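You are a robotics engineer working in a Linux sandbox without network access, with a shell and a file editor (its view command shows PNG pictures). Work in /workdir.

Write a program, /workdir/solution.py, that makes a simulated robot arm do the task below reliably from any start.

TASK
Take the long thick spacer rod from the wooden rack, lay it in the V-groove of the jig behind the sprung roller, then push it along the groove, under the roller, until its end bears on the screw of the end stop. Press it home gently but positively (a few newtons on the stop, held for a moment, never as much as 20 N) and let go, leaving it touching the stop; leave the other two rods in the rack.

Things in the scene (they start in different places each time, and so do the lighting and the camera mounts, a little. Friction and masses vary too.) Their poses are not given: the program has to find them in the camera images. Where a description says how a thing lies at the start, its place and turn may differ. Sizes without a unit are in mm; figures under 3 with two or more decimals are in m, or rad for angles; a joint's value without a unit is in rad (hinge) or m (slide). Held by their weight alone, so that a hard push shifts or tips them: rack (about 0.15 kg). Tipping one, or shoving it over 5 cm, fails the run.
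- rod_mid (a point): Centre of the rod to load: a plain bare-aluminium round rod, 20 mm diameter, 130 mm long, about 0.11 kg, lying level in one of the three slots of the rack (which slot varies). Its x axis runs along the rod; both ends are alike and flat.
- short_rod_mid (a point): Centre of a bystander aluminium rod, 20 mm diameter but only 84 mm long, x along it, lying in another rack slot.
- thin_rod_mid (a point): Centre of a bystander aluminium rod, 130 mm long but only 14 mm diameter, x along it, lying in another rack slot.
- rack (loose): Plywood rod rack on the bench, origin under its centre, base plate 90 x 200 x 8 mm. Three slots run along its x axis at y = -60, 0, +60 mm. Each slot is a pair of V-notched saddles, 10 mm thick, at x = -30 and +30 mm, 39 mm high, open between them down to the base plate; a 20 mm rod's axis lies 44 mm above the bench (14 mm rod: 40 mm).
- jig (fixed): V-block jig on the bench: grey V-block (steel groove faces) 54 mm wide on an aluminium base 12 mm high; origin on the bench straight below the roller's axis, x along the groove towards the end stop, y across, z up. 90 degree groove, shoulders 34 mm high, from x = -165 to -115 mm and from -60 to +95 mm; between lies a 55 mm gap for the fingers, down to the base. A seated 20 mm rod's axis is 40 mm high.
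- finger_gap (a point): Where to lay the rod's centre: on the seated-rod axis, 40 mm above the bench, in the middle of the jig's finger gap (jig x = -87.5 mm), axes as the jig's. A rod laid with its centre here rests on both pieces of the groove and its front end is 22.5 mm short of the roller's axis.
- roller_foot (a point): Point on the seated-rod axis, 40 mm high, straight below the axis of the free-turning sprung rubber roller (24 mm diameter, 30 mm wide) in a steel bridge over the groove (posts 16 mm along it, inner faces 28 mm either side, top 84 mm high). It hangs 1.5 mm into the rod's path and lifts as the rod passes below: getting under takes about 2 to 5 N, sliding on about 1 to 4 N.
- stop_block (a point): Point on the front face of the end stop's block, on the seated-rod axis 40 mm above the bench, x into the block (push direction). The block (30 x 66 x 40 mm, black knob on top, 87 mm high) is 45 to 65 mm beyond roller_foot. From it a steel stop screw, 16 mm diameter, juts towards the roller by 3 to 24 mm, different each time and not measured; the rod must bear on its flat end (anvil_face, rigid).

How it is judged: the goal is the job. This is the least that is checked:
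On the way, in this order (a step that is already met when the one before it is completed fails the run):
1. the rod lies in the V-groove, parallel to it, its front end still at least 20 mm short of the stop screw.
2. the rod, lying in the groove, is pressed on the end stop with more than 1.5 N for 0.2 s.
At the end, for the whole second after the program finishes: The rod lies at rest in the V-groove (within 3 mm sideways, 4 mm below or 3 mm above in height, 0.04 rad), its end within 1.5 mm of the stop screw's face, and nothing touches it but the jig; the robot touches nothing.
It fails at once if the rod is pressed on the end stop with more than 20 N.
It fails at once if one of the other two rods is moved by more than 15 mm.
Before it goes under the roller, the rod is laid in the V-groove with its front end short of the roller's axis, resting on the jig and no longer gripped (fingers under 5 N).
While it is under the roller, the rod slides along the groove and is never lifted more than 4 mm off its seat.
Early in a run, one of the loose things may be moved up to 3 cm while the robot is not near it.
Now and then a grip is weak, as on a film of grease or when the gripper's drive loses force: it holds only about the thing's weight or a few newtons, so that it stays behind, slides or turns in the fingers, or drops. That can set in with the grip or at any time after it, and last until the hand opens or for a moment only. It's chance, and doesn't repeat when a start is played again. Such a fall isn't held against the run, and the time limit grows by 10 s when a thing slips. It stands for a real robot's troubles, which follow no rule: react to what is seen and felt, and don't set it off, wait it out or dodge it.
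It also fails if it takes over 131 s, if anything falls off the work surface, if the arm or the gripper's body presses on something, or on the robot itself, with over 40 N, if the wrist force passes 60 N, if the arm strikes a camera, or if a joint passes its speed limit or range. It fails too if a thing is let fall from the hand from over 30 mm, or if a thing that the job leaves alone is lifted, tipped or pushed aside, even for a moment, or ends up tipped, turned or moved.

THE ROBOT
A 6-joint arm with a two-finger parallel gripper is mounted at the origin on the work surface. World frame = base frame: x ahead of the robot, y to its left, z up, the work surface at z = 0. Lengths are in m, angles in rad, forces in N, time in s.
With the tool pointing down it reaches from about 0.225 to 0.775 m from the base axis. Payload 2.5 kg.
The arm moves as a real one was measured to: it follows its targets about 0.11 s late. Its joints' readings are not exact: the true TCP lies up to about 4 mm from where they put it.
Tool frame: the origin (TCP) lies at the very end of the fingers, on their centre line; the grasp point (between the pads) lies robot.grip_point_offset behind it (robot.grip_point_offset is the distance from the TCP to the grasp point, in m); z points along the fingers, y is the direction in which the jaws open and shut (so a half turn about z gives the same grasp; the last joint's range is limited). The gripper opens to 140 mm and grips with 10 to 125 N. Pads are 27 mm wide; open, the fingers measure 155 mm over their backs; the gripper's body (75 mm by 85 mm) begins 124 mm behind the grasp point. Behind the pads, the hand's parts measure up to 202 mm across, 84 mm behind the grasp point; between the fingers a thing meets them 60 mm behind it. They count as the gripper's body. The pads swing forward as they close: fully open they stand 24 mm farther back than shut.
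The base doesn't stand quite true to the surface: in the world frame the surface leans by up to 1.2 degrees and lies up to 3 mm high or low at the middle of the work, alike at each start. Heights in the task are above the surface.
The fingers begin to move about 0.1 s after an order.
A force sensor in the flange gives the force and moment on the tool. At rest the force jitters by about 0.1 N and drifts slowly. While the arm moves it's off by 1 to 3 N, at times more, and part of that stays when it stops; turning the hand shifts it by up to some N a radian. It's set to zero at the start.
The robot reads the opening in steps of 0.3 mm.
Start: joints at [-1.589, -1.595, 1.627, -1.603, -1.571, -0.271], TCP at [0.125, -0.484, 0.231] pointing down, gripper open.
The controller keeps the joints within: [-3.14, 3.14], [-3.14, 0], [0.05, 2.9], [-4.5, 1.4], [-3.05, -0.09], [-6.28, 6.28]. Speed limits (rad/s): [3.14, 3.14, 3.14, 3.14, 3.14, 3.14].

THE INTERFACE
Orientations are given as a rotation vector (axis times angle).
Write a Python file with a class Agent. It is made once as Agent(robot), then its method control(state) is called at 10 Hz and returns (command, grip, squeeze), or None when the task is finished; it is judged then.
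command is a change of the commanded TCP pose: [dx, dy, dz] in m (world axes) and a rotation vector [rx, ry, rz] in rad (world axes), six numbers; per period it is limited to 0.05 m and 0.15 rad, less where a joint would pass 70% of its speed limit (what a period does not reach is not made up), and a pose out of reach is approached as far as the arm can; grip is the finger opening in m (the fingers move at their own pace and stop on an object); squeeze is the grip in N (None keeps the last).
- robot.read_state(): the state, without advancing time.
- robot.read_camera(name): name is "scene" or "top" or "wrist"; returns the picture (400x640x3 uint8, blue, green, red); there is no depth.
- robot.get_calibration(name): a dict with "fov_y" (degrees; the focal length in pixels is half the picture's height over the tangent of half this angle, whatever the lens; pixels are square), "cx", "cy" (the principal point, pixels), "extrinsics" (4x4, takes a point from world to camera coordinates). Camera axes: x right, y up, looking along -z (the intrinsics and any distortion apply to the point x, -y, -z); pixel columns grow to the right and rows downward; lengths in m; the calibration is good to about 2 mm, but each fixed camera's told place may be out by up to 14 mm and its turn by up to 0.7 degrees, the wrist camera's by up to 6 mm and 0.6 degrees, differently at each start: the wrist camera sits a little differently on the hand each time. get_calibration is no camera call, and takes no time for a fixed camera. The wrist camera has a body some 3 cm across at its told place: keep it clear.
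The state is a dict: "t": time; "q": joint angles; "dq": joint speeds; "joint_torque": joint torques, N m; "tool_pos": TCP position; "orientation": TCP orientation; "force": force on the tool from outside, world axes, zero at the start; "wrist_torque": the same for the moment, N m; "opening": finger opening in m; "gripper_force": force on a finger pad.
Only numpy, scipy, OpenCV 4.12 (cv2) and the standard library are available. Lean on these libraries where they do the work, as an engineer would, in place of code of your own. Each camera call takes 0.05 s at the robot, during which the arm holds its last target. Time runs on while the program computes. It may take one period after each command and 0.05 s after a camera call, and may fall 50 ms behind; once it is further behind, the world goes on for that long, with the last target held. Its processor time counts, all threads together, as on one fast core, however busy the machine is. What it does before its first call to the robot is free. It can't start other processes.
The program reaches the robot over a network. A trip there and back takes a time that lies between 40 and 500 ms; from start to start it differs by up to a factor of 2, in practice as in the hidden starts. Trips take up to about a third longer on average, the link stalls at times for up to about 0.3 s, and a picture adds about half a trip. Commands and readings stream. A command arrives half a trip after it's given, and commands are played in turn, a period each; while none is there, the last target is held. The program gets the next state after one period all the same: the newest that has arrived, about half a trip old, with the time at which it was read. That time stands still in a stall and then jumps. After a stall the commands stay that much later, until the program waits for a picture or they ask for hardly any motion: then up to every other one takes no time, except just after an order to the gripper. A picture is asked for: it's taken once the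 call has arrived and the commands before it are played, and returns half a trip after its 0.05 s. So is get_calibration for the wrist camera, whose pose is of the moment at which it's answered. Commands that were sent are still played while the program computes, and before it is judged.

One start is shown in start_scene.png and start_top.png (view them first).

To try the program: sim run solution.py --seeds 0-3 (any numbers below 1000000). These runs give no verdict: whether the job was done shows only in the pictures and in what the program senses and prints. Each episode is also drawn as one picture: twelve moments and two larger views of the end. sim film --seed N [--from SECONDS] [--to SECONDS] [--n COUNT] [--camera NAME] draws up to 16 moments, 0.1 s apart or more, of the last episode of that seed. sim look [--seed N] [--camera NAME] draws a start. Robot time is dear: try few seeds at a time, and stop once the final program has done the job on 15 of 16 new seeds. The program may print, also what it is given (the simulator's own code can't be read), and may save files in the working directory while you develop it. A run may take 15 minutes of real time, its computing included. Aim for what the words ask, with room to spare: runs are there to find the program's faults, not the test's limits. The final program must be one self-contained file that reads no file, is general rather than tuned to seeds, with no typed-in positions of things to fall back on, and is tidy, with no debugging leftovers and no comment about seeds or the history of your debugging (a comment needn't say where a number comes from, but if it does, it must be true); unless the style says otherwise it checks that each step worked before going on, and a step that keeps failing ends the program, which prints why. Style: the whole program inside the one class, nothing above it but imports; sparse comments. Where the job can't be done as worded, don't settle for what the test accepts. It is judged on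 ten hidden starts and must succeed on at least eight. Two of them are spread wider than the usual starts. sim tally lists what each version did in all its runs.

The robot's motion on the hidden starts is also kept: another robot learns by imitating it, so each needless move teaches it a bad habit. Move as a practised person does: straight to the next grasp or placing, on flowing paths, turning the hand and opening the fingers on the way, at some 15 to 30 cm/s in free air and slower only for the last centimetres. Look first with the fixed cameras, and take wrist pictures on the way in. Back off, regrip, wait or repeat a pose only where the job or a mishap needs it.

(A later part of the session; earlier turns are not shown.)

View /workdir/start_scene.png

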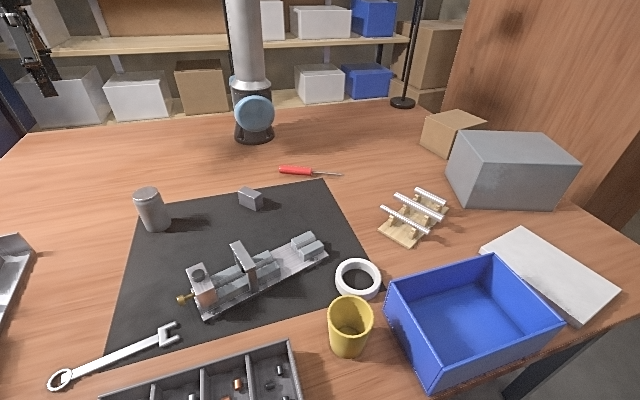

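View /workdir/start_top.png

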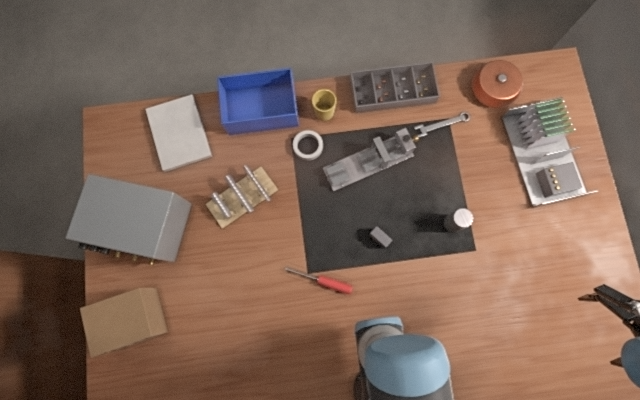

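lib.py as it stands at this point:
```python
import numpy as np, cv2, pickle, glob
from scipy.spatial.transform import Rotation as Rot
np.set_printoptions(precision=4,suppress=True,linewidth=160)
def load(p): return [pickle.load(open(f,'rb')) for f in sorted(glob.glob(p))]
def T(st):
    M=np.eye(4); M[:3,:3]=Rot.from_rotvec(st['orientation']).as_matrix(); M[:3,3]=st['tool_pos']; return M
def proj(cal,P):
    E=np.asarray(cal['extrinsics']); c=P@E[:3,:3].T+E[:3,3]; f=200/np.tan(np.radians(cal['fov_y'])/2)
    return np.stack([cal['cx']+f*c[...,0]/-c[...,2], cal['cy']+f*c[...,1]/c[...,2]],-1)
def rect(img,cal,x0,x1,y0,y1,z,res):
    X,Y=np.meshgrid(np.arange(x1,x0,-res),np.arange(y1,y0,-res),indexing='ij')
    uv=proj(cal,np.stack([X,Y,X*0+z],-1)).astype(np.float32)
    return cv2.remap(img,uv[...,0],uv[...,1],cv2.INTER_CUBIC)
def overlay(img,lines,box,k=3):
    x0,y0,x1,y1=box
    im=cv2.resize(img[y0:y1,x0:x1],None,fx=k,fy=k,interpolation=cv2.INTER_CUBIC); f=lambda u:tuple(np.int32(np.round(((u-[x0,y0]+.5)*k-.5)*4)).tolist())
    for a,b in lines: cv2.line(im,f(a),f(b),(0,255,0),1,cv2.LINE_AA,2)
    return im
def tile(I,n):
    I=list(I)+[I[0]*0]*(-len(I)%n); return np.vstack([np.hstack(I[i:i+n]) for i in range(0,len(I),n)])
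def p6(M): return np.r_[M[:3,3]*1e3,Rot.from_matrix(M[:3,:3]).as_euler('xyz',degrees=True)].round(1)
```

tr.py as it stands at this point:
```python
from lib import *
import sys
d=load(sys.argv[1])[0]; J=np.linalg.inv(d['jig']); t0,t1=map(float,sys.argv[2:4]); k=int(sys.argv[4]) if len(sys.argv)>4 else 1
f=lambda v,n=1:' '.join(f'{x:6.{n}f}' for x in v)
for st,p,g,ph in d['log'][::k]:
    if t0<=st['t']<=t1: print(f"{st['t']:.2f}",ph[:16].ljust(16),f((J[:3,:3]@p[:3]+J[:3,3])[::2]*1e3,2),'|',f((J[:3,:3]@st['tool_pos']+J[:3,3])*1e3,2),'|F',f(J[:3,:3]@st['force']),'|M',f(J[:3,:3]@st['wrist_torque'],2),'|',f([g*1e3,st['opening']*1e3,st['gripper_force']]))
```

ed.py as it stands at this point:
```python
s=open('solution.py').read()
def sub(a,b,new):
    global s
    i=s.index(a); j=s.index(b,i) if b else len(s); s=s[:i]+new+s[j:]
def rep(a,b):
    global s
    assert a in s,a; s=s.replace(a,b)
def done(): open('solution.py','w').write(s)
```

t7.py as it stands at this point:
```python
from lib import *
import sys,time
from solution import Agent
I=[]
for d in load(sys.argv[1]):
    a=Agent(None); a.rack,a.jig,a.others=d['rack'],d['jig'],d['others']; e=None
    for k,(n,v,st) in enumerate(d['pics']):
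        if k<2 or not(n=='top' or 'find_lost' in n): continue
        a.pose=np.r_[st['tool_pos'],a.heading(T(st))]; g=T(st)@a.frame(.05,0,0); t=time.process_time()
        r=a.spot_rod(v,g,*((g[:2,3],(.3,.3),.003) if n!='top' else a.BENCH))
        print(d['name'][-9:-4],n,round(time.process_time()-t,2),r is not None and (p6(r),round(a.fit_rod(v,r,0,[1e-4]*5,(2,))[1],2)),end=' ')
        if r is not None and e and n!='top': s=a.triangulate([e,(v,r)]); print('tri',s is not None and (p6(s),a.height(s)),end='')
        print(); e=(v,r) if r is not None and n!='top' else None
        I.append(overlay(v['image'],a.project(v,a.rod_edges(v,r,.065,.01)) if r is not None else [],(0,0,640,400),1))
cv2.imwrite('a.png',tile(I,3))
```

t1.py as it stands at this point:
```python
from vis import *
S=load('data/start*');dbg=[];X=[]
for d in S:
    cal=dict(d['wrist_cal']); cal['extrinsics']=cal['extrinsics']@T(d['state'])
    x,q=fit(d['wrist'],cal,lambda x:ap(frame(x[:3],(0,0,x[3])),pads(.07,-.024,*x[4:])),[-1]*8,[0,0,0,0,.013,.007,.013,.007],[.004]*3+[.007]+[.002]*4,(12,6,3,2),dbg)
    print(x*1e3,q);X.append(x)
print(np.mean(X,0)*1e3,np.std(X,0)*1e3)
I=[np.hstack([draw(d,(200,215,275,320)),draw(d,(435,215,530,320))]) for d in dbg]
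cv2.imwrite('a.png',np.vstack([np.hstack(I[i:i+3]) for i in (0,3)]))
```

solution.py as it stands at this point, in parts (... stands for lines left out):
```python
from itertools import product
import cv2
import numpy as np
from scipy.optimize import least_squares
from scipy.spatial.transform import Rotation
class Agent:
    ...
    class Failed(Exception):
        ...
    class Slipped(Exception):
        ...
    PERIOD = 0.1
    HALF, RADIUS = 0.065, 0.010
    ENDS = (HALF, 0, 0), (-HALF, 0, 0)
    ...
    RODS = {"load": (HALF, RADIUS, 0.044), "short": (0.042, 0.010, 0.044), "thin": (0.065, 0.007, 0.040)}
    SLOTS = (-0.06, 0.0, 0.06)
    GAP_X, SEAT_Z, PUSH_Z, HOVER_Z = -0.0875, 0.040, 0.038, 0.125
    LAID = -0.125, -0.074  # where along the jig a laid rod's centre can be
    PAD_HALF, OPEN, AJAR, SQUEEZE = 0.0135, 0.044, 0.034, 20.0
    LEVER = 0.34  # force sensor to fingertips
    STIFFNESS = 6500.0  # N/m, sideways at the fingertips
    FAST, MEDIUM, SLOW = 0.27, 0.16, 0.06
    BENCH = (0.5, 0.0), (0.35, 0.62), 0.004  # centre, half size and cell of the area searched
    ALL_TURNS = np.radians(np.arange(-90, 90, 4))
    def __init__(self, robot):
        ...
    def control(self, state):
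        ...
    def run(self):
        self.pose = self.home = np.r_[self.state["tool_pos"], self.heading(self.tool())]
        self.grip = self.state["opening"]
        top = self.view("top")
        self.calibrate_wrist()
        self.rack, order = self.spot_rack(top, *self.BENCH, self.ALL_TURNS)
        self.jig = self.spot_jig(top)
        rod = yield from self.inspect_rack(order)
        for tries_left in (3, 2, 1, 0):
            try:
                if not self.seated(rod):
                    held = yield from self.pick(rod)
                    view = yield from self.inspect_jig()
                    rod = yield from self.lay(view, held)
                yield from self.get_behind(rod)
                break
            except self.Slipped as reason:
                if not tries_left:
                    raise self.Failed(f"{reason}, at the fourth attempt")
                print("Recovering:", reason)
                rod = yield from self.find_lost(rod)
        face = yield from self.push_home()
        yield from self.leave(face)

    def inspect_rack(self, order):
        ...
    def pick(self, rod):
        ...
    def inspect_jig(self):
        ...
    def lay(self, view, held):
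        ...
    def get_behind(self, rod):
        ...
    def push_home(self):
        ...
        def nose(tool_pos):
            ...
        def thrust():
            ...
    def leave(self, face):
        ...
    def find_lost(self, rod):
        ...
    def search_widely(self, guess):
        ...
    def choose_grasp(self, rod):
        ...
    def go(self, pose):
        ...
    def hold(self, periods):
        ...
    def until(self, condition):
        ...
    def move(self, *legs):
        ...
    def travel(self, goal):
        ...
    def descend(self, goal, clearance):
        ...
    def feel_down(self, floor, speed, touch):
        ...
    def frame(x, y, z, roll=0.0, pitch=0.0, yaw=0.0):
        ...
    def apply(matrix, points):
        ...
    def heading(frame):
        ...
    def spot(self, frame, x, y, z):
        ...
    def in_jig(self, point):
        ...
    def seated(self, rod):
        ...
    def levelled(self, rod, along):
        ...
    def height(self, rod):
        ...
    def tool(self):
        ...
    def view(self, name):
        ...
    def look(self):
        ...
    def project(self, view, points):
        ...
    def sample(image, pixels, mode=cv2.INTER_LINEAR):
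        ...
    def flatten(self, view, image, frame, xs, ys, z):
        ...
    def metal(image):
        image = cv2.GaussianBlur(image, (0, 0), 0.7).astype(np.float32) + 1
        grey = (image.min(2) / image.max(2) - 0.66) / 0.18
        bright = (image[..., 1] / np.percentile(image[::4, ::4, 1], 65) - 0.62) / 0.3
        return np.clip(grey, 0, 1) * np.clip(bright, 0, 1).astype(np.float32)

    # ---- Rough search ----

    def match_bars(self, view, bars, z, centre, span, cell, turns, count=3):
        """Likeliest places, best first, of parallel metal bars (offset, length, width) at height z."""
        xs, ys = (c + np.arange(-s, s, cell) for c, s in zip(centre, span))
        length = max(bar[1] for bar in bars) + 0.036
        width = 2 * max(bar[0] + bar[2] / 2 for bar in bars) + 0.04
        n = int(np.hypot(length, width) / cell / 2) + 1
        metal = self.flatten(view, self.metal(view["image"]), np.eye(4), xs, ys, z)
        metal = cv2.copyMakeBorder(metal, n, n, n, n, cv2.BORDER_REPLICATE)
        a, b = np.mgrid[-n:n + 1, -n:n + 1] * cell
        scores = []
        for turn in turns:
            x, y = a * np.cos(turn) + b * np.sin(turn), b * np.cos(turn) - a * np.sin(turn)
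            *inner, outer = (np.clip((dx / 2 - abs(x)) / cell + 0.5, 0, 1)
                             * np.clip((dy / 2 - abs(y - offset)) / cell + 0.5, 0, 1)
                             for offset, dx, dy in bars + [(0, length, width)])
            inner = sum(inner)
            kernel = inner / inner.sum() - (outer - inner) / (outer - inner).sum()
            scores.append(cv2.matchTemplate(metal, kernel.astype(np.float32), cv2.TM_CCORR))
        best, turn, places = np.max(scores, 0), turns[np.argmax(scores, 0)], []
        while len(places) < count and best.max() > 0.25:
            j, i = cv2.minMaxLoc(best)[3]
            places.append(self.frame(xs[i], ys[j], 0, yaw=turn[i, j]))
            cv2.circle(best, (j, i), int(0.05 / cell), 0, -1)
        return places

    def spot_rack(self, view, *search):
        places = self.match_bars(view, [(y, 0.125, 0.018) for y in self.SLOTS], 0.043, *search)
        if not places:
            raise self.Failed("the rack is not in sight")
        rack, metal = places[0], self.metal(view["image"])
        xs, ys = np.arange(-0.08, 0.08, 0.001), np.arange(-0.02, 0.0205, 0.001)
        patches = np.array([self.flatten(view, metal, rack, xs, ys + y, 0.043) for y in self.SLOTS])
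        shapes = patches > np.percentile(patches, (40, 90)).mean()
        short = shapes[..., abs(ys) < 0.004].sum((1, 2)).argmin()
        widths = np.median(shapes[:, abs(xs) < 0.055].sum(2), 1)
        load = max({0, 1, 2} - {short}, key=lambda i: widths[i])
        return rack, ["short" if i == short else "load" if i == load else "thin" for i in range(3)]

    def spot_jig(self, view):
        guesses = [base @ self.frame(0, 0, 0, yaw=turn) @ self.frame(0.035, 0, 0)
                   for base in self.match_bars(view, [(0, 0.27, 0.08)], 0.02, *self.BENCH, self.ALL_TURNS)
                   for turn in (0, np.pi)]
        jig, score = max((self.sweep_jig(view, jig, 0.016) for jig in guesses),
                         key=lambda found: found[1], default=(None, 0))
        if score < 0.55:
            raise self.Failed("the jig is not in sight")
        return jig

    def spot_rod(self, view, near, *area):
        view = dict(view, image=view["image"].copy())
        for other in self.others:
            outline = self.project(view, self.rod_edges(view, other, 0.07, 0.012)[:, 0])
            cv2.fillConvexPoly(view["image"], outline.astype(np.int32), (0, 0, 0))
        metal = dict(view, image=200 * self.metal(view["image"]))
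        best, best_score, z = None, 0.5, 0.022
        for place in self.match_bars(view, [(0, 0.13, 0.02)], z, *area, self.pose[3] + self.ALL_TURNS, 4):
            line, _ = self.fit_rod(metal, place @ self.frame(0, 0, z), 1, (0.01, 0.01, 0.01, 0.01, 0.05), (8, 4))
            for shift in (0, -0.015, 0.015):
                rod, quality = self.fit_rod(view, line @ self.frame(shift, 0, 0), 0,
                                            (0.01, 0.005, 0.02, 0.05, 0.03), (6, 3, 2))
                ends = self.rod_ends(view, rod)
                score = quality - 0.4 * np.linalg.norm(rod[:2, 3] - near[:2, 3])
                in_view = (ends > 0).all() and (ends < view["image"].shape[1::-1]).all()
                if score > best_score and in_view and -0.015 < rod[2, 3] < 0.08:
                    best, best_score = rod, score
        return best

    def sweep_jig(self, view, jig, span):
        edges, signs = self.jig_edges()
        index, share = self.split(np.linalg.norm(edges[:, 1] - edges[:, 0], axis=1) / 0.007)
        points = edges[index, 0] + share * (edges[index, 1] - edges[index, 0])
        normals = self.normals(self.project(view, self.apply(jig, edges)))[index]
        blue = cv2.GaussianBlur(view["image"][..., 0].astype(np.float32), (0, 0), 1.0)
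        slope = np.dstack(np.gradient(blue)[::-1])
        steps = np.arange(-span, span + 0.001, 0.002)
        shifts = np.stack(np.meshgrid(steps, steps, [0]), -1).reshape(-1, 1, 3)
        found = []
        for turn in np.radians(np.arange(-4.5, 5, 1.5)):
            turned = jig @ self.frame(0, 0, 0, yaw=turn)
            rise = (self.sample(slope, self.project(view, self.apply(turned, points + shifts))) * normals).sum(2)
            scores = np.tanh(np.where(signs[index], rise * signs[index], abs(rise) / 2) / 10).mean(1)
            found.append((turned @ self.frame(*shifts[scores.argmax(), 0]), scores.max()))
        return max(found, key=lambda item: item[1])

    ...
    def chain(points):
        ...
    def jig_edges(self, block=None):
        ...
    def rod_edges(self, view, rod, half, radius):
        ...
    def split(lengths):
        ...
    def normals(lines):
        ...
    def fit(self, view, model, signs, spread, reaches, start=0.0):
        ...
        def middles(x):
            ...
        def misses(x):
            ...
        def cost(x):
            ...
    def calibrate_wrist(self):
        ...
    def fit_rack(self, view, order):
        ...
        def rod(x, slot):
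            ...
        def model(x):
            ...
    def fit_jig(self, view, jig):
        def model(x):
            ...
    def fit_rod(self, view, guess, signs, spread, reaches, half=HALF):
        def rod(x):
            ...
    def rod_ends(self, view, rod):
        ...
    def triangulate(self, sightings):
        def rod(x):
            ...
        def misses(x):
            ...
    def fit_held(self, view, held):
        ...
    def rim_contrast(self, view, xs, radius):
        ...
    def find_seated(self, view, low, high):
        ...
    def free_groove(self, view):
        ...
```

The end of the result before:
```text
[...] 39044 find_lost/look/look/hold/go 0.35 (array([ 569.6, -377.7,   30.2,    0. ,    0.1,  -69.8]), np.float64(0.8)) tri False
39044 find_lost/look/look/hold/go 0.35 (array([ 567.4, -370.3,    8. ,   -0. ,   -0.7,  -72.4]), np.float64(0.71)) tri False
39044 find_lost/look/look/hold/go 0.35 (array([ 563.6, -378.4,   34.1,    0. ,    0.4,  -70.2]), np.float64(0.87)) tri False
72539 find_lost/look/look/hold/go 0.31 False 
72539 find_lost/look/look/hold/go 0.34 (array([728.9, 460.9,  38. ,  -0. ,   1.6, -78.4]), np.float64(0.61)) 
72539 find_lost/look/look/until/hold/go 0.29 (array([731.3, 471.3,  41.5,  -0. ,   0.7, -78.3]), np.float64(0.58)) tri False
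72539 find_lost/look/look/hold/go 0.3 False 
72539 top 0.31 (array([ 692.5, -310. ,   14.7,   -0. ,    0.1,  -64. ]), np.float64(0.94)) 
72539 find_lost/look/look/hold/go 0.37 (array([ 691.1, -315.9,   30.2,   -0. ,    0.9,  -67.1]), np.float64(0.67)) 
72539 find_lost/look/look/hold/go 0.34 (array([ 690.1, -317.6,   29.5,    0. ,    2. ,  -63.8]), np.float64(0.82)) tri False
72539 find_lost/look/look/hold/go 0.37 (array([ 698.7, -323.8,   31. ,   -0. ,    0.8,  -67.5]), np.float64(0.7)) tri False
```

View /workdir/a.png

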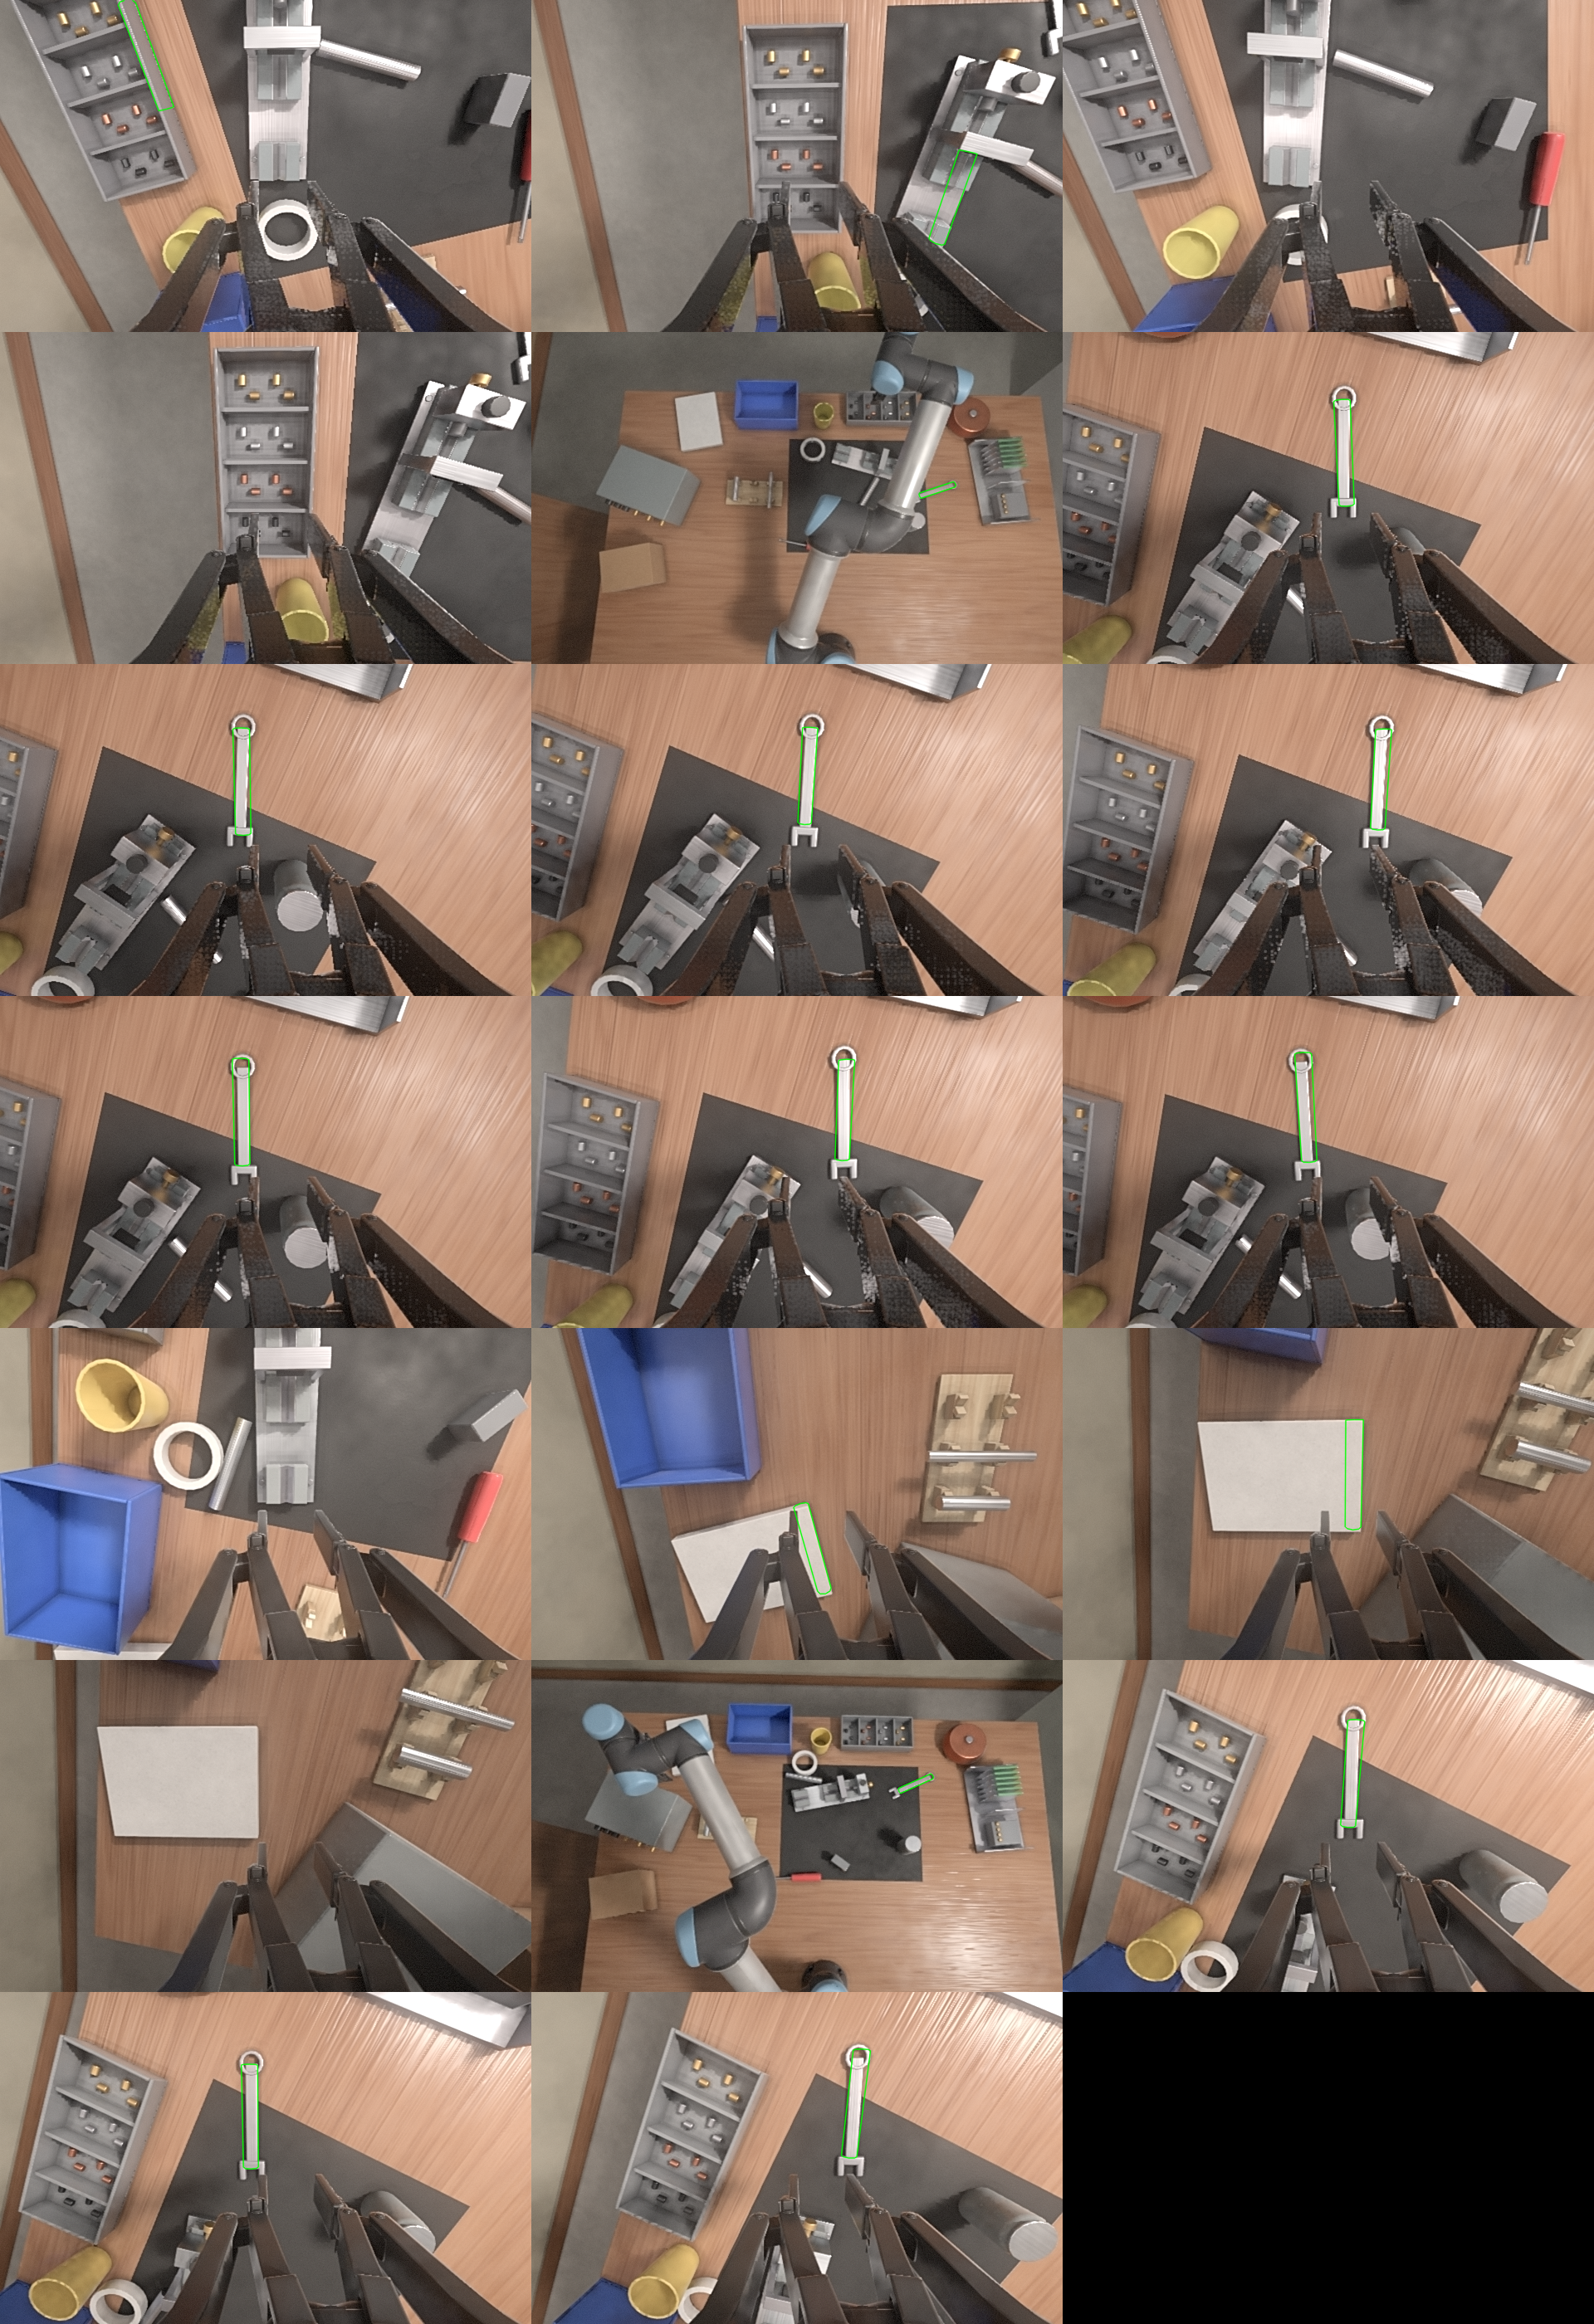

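```bash
cd /workdir; python3 -c "
from lib import *
from solution import Agent
I=[]
for d in load('data/d[12]*'):
    P=[p[1]['image'] for p in d['pics'] if 'find_lost' in p[0]][:1]+[d['pics'][2][1]['image']]
    for im in P: I+=[im,cv2.cvtColor(np.uint8(Agent.metal(im)*255),cv2.COLOR_GRAY2BGR)]
cv2.imwrite('a.png',cv2.resize(tile(I,6),None,fx=.5,fy=.5,interpolation=cv2.INTER_AREA))"; python3 tr.py data/d2_778389500088.pkl 10.5 12
```

View /workdir/a.png

```text
10.55 lay/descend/move -89.15 127.70 | -89.27 -18.17 130.17 |F   -0.6    0.5   -0.5 |M  -0.06  -0.02  -0.03 |    0.0   18.6   22.5
10.65 lay/descend/move -88.84 120.52 | -89.27 -18.17 130.17 |F   -0.6    0.3   -0.6 |M  -0.05  -0.03  -0.02 |    0.0   18.6   22.5
10.78 lay/descend/move -88.37 108.55 | -89.27 -18.17 130.17 |F   -0.8    0.4   -0.9 |M  -0.05  -0.03  -0.03 |    0.0   18.6   22.5
10.88 lay/descend/move -87.99  94.86 | -89.27 -18.14 130.13 |F   -0.4    0.2   -0.5 |M  -0.05  -0.02  -0.01 |    0.0   18.6   22.5
10.98 lay/descend/move -87.84  81.50 | -89.26 -17.87 129.71 |F   -0.8    0.4   -0.4 |M  -0.06  -0.03  -0.02 |    0.0   18.6   22.5
11.07 lay/descend/move -87.83  68.45 | -89.23 -17.21 128.31 |F   -1.3    0.4    0.2 |M  -0.13  -0.03  -0.04 |    0.0   18.6   22.5
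11.17 lay/descend/move -87.86  55.52 | -88.98 -14.81 123.79 |F   -0.9    0.4    0.1 |M  -0.12  -0.02  -0.03 |    0.0   18.6   22.5
11.28 lay/descend/move -87.88  43.53 | -88.54 -10.05 113.49 |F   -0.1    0.7   -0.1 |M  -0.10  -0.01  -0.01 |    0.0   18.6   22.5
11.32 lay/descend/move -87.90  33.93 | -88.34  -7.73 107.26 |F    0.4    1.7    0.2 |M  -0.08  -0.01  -0.01 |    0.0   18.6   22.5
11.47 lay/descend/move -87.91  27.58 | -87.89  -2.50  87.29 |F   -0.1    1.2    1.1 |M  -0.04  -0.02  -0.03 |    0.0   28.8    0.0
11.58 lay/descend/move -87.91  24.33 | -87.82  -1.14  73.05 |F    0.5   -0.0    0.9 |M  -0.03  -0.04  -0.03 |    0.0   29.8    0.0
11.68 lay/descend/move -87.92  23.29 | -87.83  -0.71  61.19 |F    1.3   -0.7    0.9 |M  -0.05   0.01   0.01 |    0.0   29.8    0.0
```

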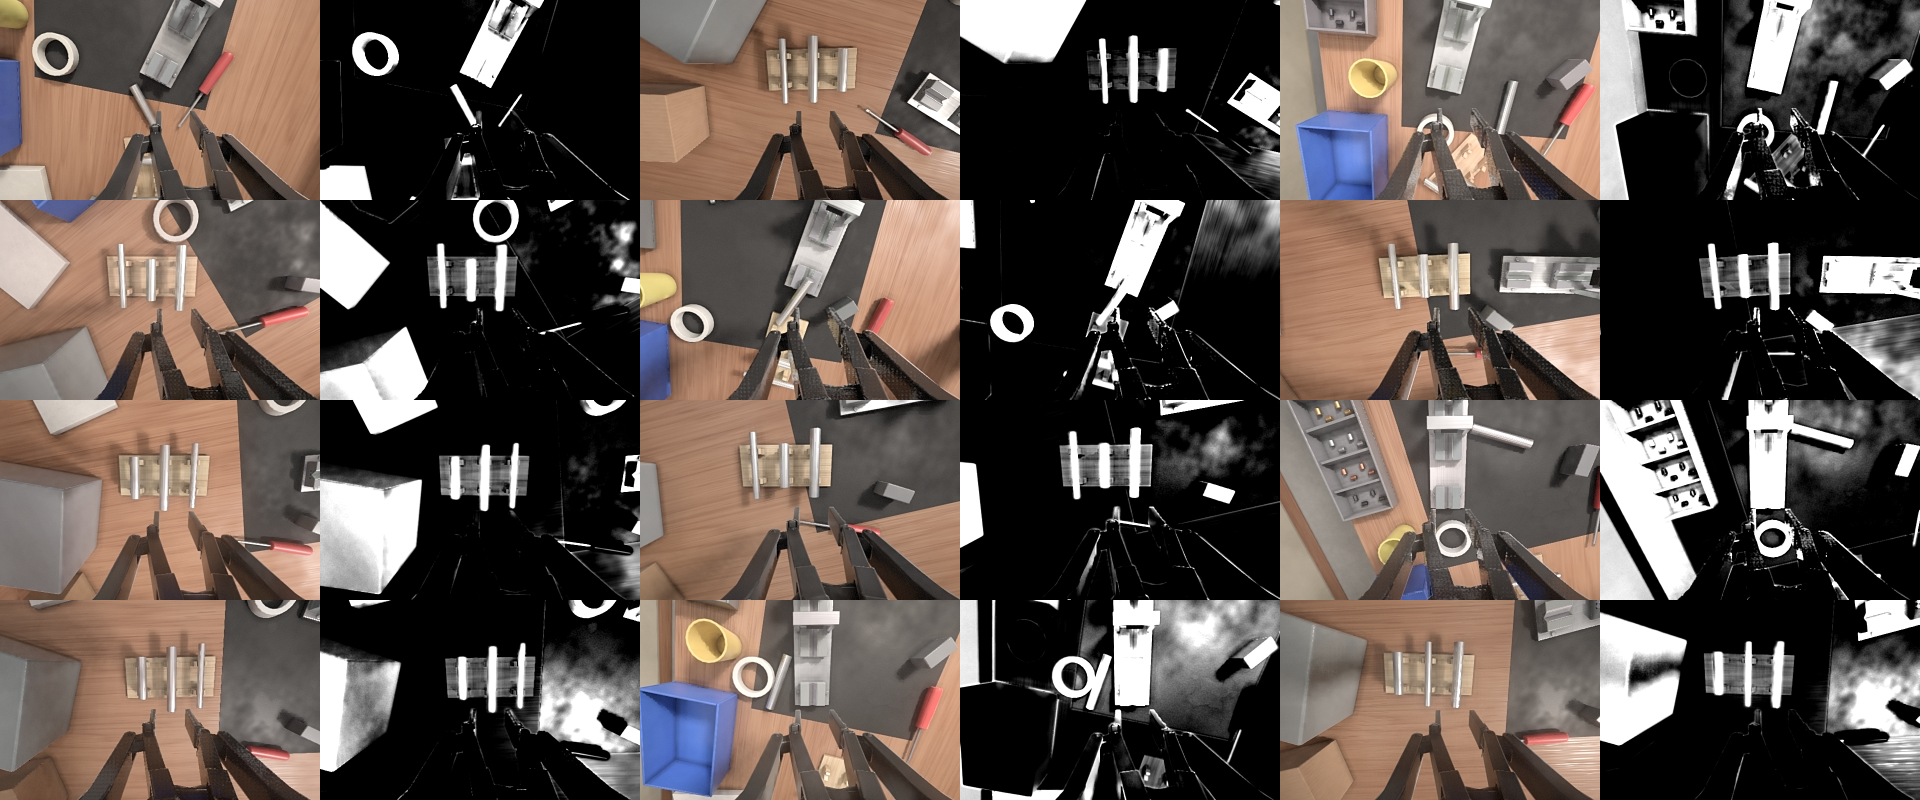

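```bash
cd /workdir; cp solution.py v3.py; python3 - <<'E'
from ed import *
rep("65) - 0.62) / 0.3","65) - 0.7) / 0.4")
sub("    def match_bars(","        best, turn, places",'''    def match_bars(self, view, bars, margin, z, centre, span, cell, turns, count=3):
        """Likeliest places, best first, of parallel metal bars (offset, length, width) at height z."""
        xs, ys = (c + np.arange(-s, s, cell) for c, s in zip(centre, span))
        length = max(bar[1] for bar in bars) + 2 * margin
        width = 2 * max(bar[0] + bar[2] / 2 for bar in bars) + 2 * margin
        n = int(np.hypot(length, width) / cell / 2) + 1
        metal = self.flatten(view, np.pad(self.metal(view["image"])[1:-1, 1:-1], 1), np.eye(4), xs, ys, z)
        metal = np.pad(metal, n, "edge")
        a, b = np.mgrid[-n:n + 1, -n:n + 1] * cell
        scores = []
        for turn in turns:
            x, y = a * np.cos(turn) + b * np.sin(turn), b * np.cos(turn) - a * np.sin(turn)
            *inner, outer = (np.clip((dx / 2 - abs(x)) / cell + 0.5, 0, 1)
                             * np.clip((dy / 2 - abs(y - offset)) / cell + 0.5, 0, 1)
                             for offset, dx, dy in bars + [(0, length, width)])
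            inner = sum(inner)
            kernels = (inner / inner.sum() - flank / flank.sum() for flank in (outer - inner) * [y < 0, y > 0])
            scores.append(np.minimum(*(cv2.matchTemplate(metal, np.float32(k), cv2.TM_CCORR) for k in kernels)))
''')
rep("for y in self.SLOTS], 0.043, *search)","for y in self.SLOTS], 0.02, 0.043, *search)")
rep("[(0, 0.27, 0.08)], 0.02,","[(0, 0.27, 0.08)], 0.02, 0.02,")
rep("[(0, 0.13, 0.02)], z, *area, self.pose[3] + self.ALL_TURNS, 4):\n","[(0, 0.13, 0.018)], 0.008, z, *area, self.pose[3] + self.ALL_TURNS, 6):\n            if self.familiar(view, place):\n                continue\n")
rep("    def sweep_jig(",'''    def familiar(self, view, place):
        """Whether a rod-like thing away from the rack already lay there in the first picture."""
        if (abs(self.apply(np.linalg.inv(self.rack), place[:3, 3])[:2]) < (0.045, 0.1)).all():
            return False
        now, first = (self.flatten(v, self.metal(v["image"]), place, np.arange(-0.11 - slack, 0.11 + slack, 0.002),
                                   np.arange(-0.018 - slack, 0.019 + slack, 0.002), 0.015)
                      for v, slack in ((view, 0), (self.first_view, 0.03)))
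        return cv2.matchTemplate(first, cv2.blur(now, (3, 3)), cv2.TM_CCOEFF_NORMED).max() > 0.78

    def sweep_jig(''')
rep('        top = self.view("top")\n','        top = self.first_view = self.view("top")\n')
done()
E
cat > t8.py <<'E'
from lib import *
import solution, v3
a=solution.Agent(None);b=v3.Agent(None)
V=[dict(d['top_cal'],image=d['top']) for d in load('data/start*')]+[d['pics'][0][1] for d in load('data/d[12]*')]
for v in V:
    o=[]
    for g in (a,b):
        r,od=g.spot_rack(v,*g.BENCH,g.ALL_TURNS); j=g.spot_jig(v); o.append((p6(r)[[0,1,5]],od,p6(j)[[0,1,5]]))
    print(o[0][0]-o[1][0],o[0][1]==o[1][1],o[0][2]-o[1][2],end=';')
print()
for d in load('data/[rd][123]*'):
    v=d['pics'][2][1];o=[]
    for g in (a,b):
        g.rack,od=g.spot_rack(v,d['pics'][2][2]['tool_pos'][:2],(.17,.17),.002,g.heading(T(d['pics'][2][2]))+np.radians(np.arange(-24,25,2))); R,rods,q=g.fit_rack(v,od); o.append((p6(rods['load']),od,q))
    print(o[0][0]-o[1][0],o[0][1]==o[1][1],round(o[0][2],2),round(o[1][2],2))
E
python3 t8.py
python3 - <<'E'
s=open('/workdir/t7.py').read()
s=s.replace("I=[]\n","I=[]\nmt=cv2.matchTemplate\ndef m2(a,b,m):\n    r=mt(a,b,m)\n    if m==cv2.TM_CCOEFF_NORMED: print('%.2f'%r.max(),end=' ')\n    return r\ncv2.matchTemplate=m2\nfam=Agent.familiar\ndef f2(s,v,p): print(s.project(v,p[:3,3]).astype(int),end=''); return fam(s,v,p)\nAgent.familiar=f2\n").replace("; e=None\n","; e=None; a.first_view=d['pics'][0][1]\n").replace("tile(I,3)","cv2.resize(tile(I,5),None,fx=.6,fy=.6,interpolation=cv2.INTER_AREA)")
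open('/workdir/t7.py','w').write(s)
E
python3 t7.py 'data/d[12]*' | sed 's/find_lost[a-z/]*//;s/np.float64//g;s/array//g'
```

View /workdir/a.png

```text
[0. 0. 0.] True [-0.7  0.5 -1.5];[0. 0. 0.] True [0. 0. 0.];[0. 0. 0.] True [0.3 1.3 1.5];[0. 0. 0.] True [0. 0. 0.];[0. 0. 0.] True [-4.3  1.9  1. ];[0. 0. 0.] True [0. 0. 0.];[0. 0. 0.] True [4.6 0.  1. ];[0. 0. 0.] True [2.5 0.4 2.5];[0. 0. 0.] True [0.  1.5 1. ];[0. 0. 0.] True [0.4 1.6 0. ];[0. 0. 0.] True [-1.8 -0.7 -0.5];[0. 0. 0.] True [-0.8  0.4  0. ];[0. 0. 0.] True [-0.8  0.4  0. ];[ 0.  0. -4.] True [0.  0.6 0. ];[-4.  0.  0.] True [1.3 0.4 0. ];[0. 0. 0.] True [1.7 0.2 0. ];[ 8. -4.  0.] True [-1.5  0.3  1. ];[ 0. -4.  0.] True [ 1.1 -0.2  0. ];[0. 0. 0.] True [ 1.1 -0.5  1.5];
[0. 0. 0. 0. 0. 0.] True 0.75 0.75
[0. 0. 0. 0. 0. 0.] True 0.79 0.78
[0. 0. 0. 0. 0. 0.] True 0.84 0.85
[ 0.  -0.1  0.1  0.   0.   0. ] True 0.76 0.72
[ 0.   0.  -0.1  0.   0.1  0. ] True 0.84 0.84
[0.  0.  0.1 0.  0.1 0. ] True 0.78 0.77
[0. 0. 0. 0. 0. 0.] True 0.68 0.68
[0.  0.1 0.1 0.  0.  0. ] True 0.73 0.73
[ 0.   0.   0.   0.  -0.1  0. ] True 0.79 0.79
[0. 0. 0. 0. 0. 0.] True 0.72 0.71
[ 0.   0.  -0.1  0.   0.1  0. ] True 0.86 0.85
[ 0.   0.2 -0.4  0.   0.1  0. ] True 0.82 0.81
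[ 0.   0.1 -0.1  0.   0.1  0. ] True 0.74 0.74
[ 0.   0.   0.   0.  -0.1  0. ] True 0.76 0.76
[-0.1 -0.1  0.   0.  -0.1  0. ] True 0.89 0.88
[ 0.   0.   0.  -0.1  0.1  0. ] True 0.77 0.77
[0. 0. 0. 0. 0. 0.] True 0.84 0.84
[0.  0.  0.1 0.  0.  0. ] True 0.71 0.72
[0.  0.1 0.  0.  0.  0. ] True 0.85 0.86
[291 209]0.00 [273 173]0.00 [ 86 116]0.95 [309 242]0.00 [338  59]0.81 [353 115]0.97 36632  0.54 (([479.9, 184. ,  12.5,  -0. ,   0.3, -51.4]), (0.81)) 
[340 148]0.07 [339 189]0.03 [342 103]0.11 [ 21 145]0.85 [424  53]0.75 36632  0.56 (([478.4, 179.8,  11.8,   0. ,  -0.1, -54. ]), (0.66)) tri (([478.9, 181. ,  23.8,  -0. ,  -7.4, -53.2]), (0.022112262478741353))
[340 151]0.08 [ 22 162]0.86 [339 194]0.03 [340 107]0.18 [423  71]0.78 36632  0.58 (([475. , 177.4,  10.6,   0. ,  -0.7, -57.9]), (0.62)) tri False
[445 210]0.13 [273 331]0.14 [436 247]0.15 [456 172]0.13 [284 299]0.19 [340 270]0.49 34343  0.73 (([505.9,  84.6,   8.8,  -0. ,  -0. , -93.3]), (0.9)) 
[337 149]0.09 [339 106]0.11 [334 195]0.06 [188  71]0.83 [187 229]0.93 [467  39]0.96 34343  0.55 (([507.8,  85.3,  10.5,  -0. ,   0.5, -93.5]), (1.0)) tri (([507.5,  84.8,  11.1,   0. ,  -0.4, -93.3]), (0.01019601416604235))
[295 219]0.50 [324 182]0.61 [ 88 250]0.83 [396  19]0.84 [100 216]0.87 [347 147]0.71 32039  0.54 (([ 498.2,   26.8,   28.9,    0. ,   -0.7, -114.3]), (0.73)) 
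[338 158]0.54 [86 44]0.62 [337 200][264 334]0.00 [341 110]0.65 [44  5]0.62 32039  0.68 (([ 491.3,    9.8,   21.8,    0. ,   -2.4, -113.5]), (0.89)) tri False
[444  76]0.45 [185  73]0.77 [208 135]0.95 [395  61]0.53 [223 178]0.96 [486  88]0.14 39044  0.59 (([ 548.9, -127.2,   -1.7,   -0. ,    4. ,  -30.1]), (0.81)) 
[542 168]0.40 [484 129]0.38 [578 186]0.29 [468 242]0.91 [504  83]0.15 [318 224]0.61 39044  0.67 (([ 875.4, -107.9,   18. ,    0. ,    0.8,  -92.1]), (0.67)) tri False
[380  89]0.55 [339  74]0.59 [424 105]0.17 [288  61]0.66 [130  70]0.76 [142 160]0.87 39044  0.7 (([ 554.3, -125.5,    9.2,   -0. ,    1.3,  -30.4]), (0.66)) tri False
[487 122]0.38 [542 160]0.40 [504  76]0.44 [491 236]0.77 [583 181]0.27 [545 117]0.54 39044  0.75 False 
[405 195]0.50 [490 189]0.90 [473 196]0.44 [414 179]0.63 [434 111]0.68 [421 160]0.79 39044 top 0.58 (([ 588.8, -143.4,    0.7,   -0. ,    1.7,  -30. ]), (0.73)) 
[337 148]0.95 [437  19]0.84 [337 101]0.93 [340 190]0.98 [251 250]0.57 [485  21]0.90 39044  0.44 (([ 625.7, -200. ,   21.3,    0. ,   -2.2, -113.5]), (0.63)) 
[292 146]0.95 [294  99]0.94 [394  19]0.81 [294 190]0.96 [236 310]0.53 [209 272]0.42 39044  0.48 (([ 548.9, -124.2,    9.2,   -0. ,   -0.9,  -31.4]), (0.65)) tri False
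[332 140]0.95 [436  18]0.79 [335  93]0.89 [332 185]0.98 [185 322]0.64 [272 311]0.64 39044  0.49 False 
[376 140]0.94 [486  19]0.83 [377  95]0.91 [371 185]0.98 [481 276]0.07 [541  21]0.88 39044  0.41 False 
[294 151]0.94 [389  21]0.89 [293 105]0.93 [292 196]0.97 [337  13]0.79 [247 319]0.53 39044  0.39 (([ 548.9, -124.2,    9.2,   -0. ,   -1.1,  -31.8]), (0.61)) 
[373 139]0.95 [371  95]0.92 [473  11]0.65 [371 183]0.97 [520  17]0.85 [342 331]0.00 39044  0.45 False 
[292 141]0.96 [378  13]0.73 [288  97]0.91 [293 184]0.98 [425  19]0.93 [254 318]0.44 39044  0.42 False 
[278 162]0.56 [267 342]0.00 [275 313]0.00 [293 123]0.53 [345  33]0.86 [206 173]0.94 72539  0.51 (([703.3,  81.4,   7.9,   0. ,  -0. , -98.5]), (0.96)) 
[338 271]0.86 [483 271]0.88 [329 232]0.83 [519 283]0.72 [249 248]0.66 72539  0.39 False 
72539  0.08 False 
[469 244]0.55 [383 326]0.24 72539  0.26 False 
[460 150]0.99 [327 142]0.56 [444 156]0.99 [566 229]0.99 [432 108]0.99 [410 107]0.99 72539 top 0.38 (([ 701. ,   95.1,   21.9,   -0. ,    0.3, -101.6]), (0.77)) 
[346 136]0.93 [223 142]0.90 [348  90]0.95 [342 178]0.95 [207 180]0.81 [193 216]0.74 72539  0.42 False 
[304 151]0.92 [484 266]0.21 [304 106]0.95 [302 191]0.94 [179 153]0.90 [166 191]0.78 72539  0.49 False 
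[385 141]0.92 [385 182]0.95 [388  95]0.95 [264 145]0.79 [350 294]0.54 [247 183]0.66 72539  0.49 False
```

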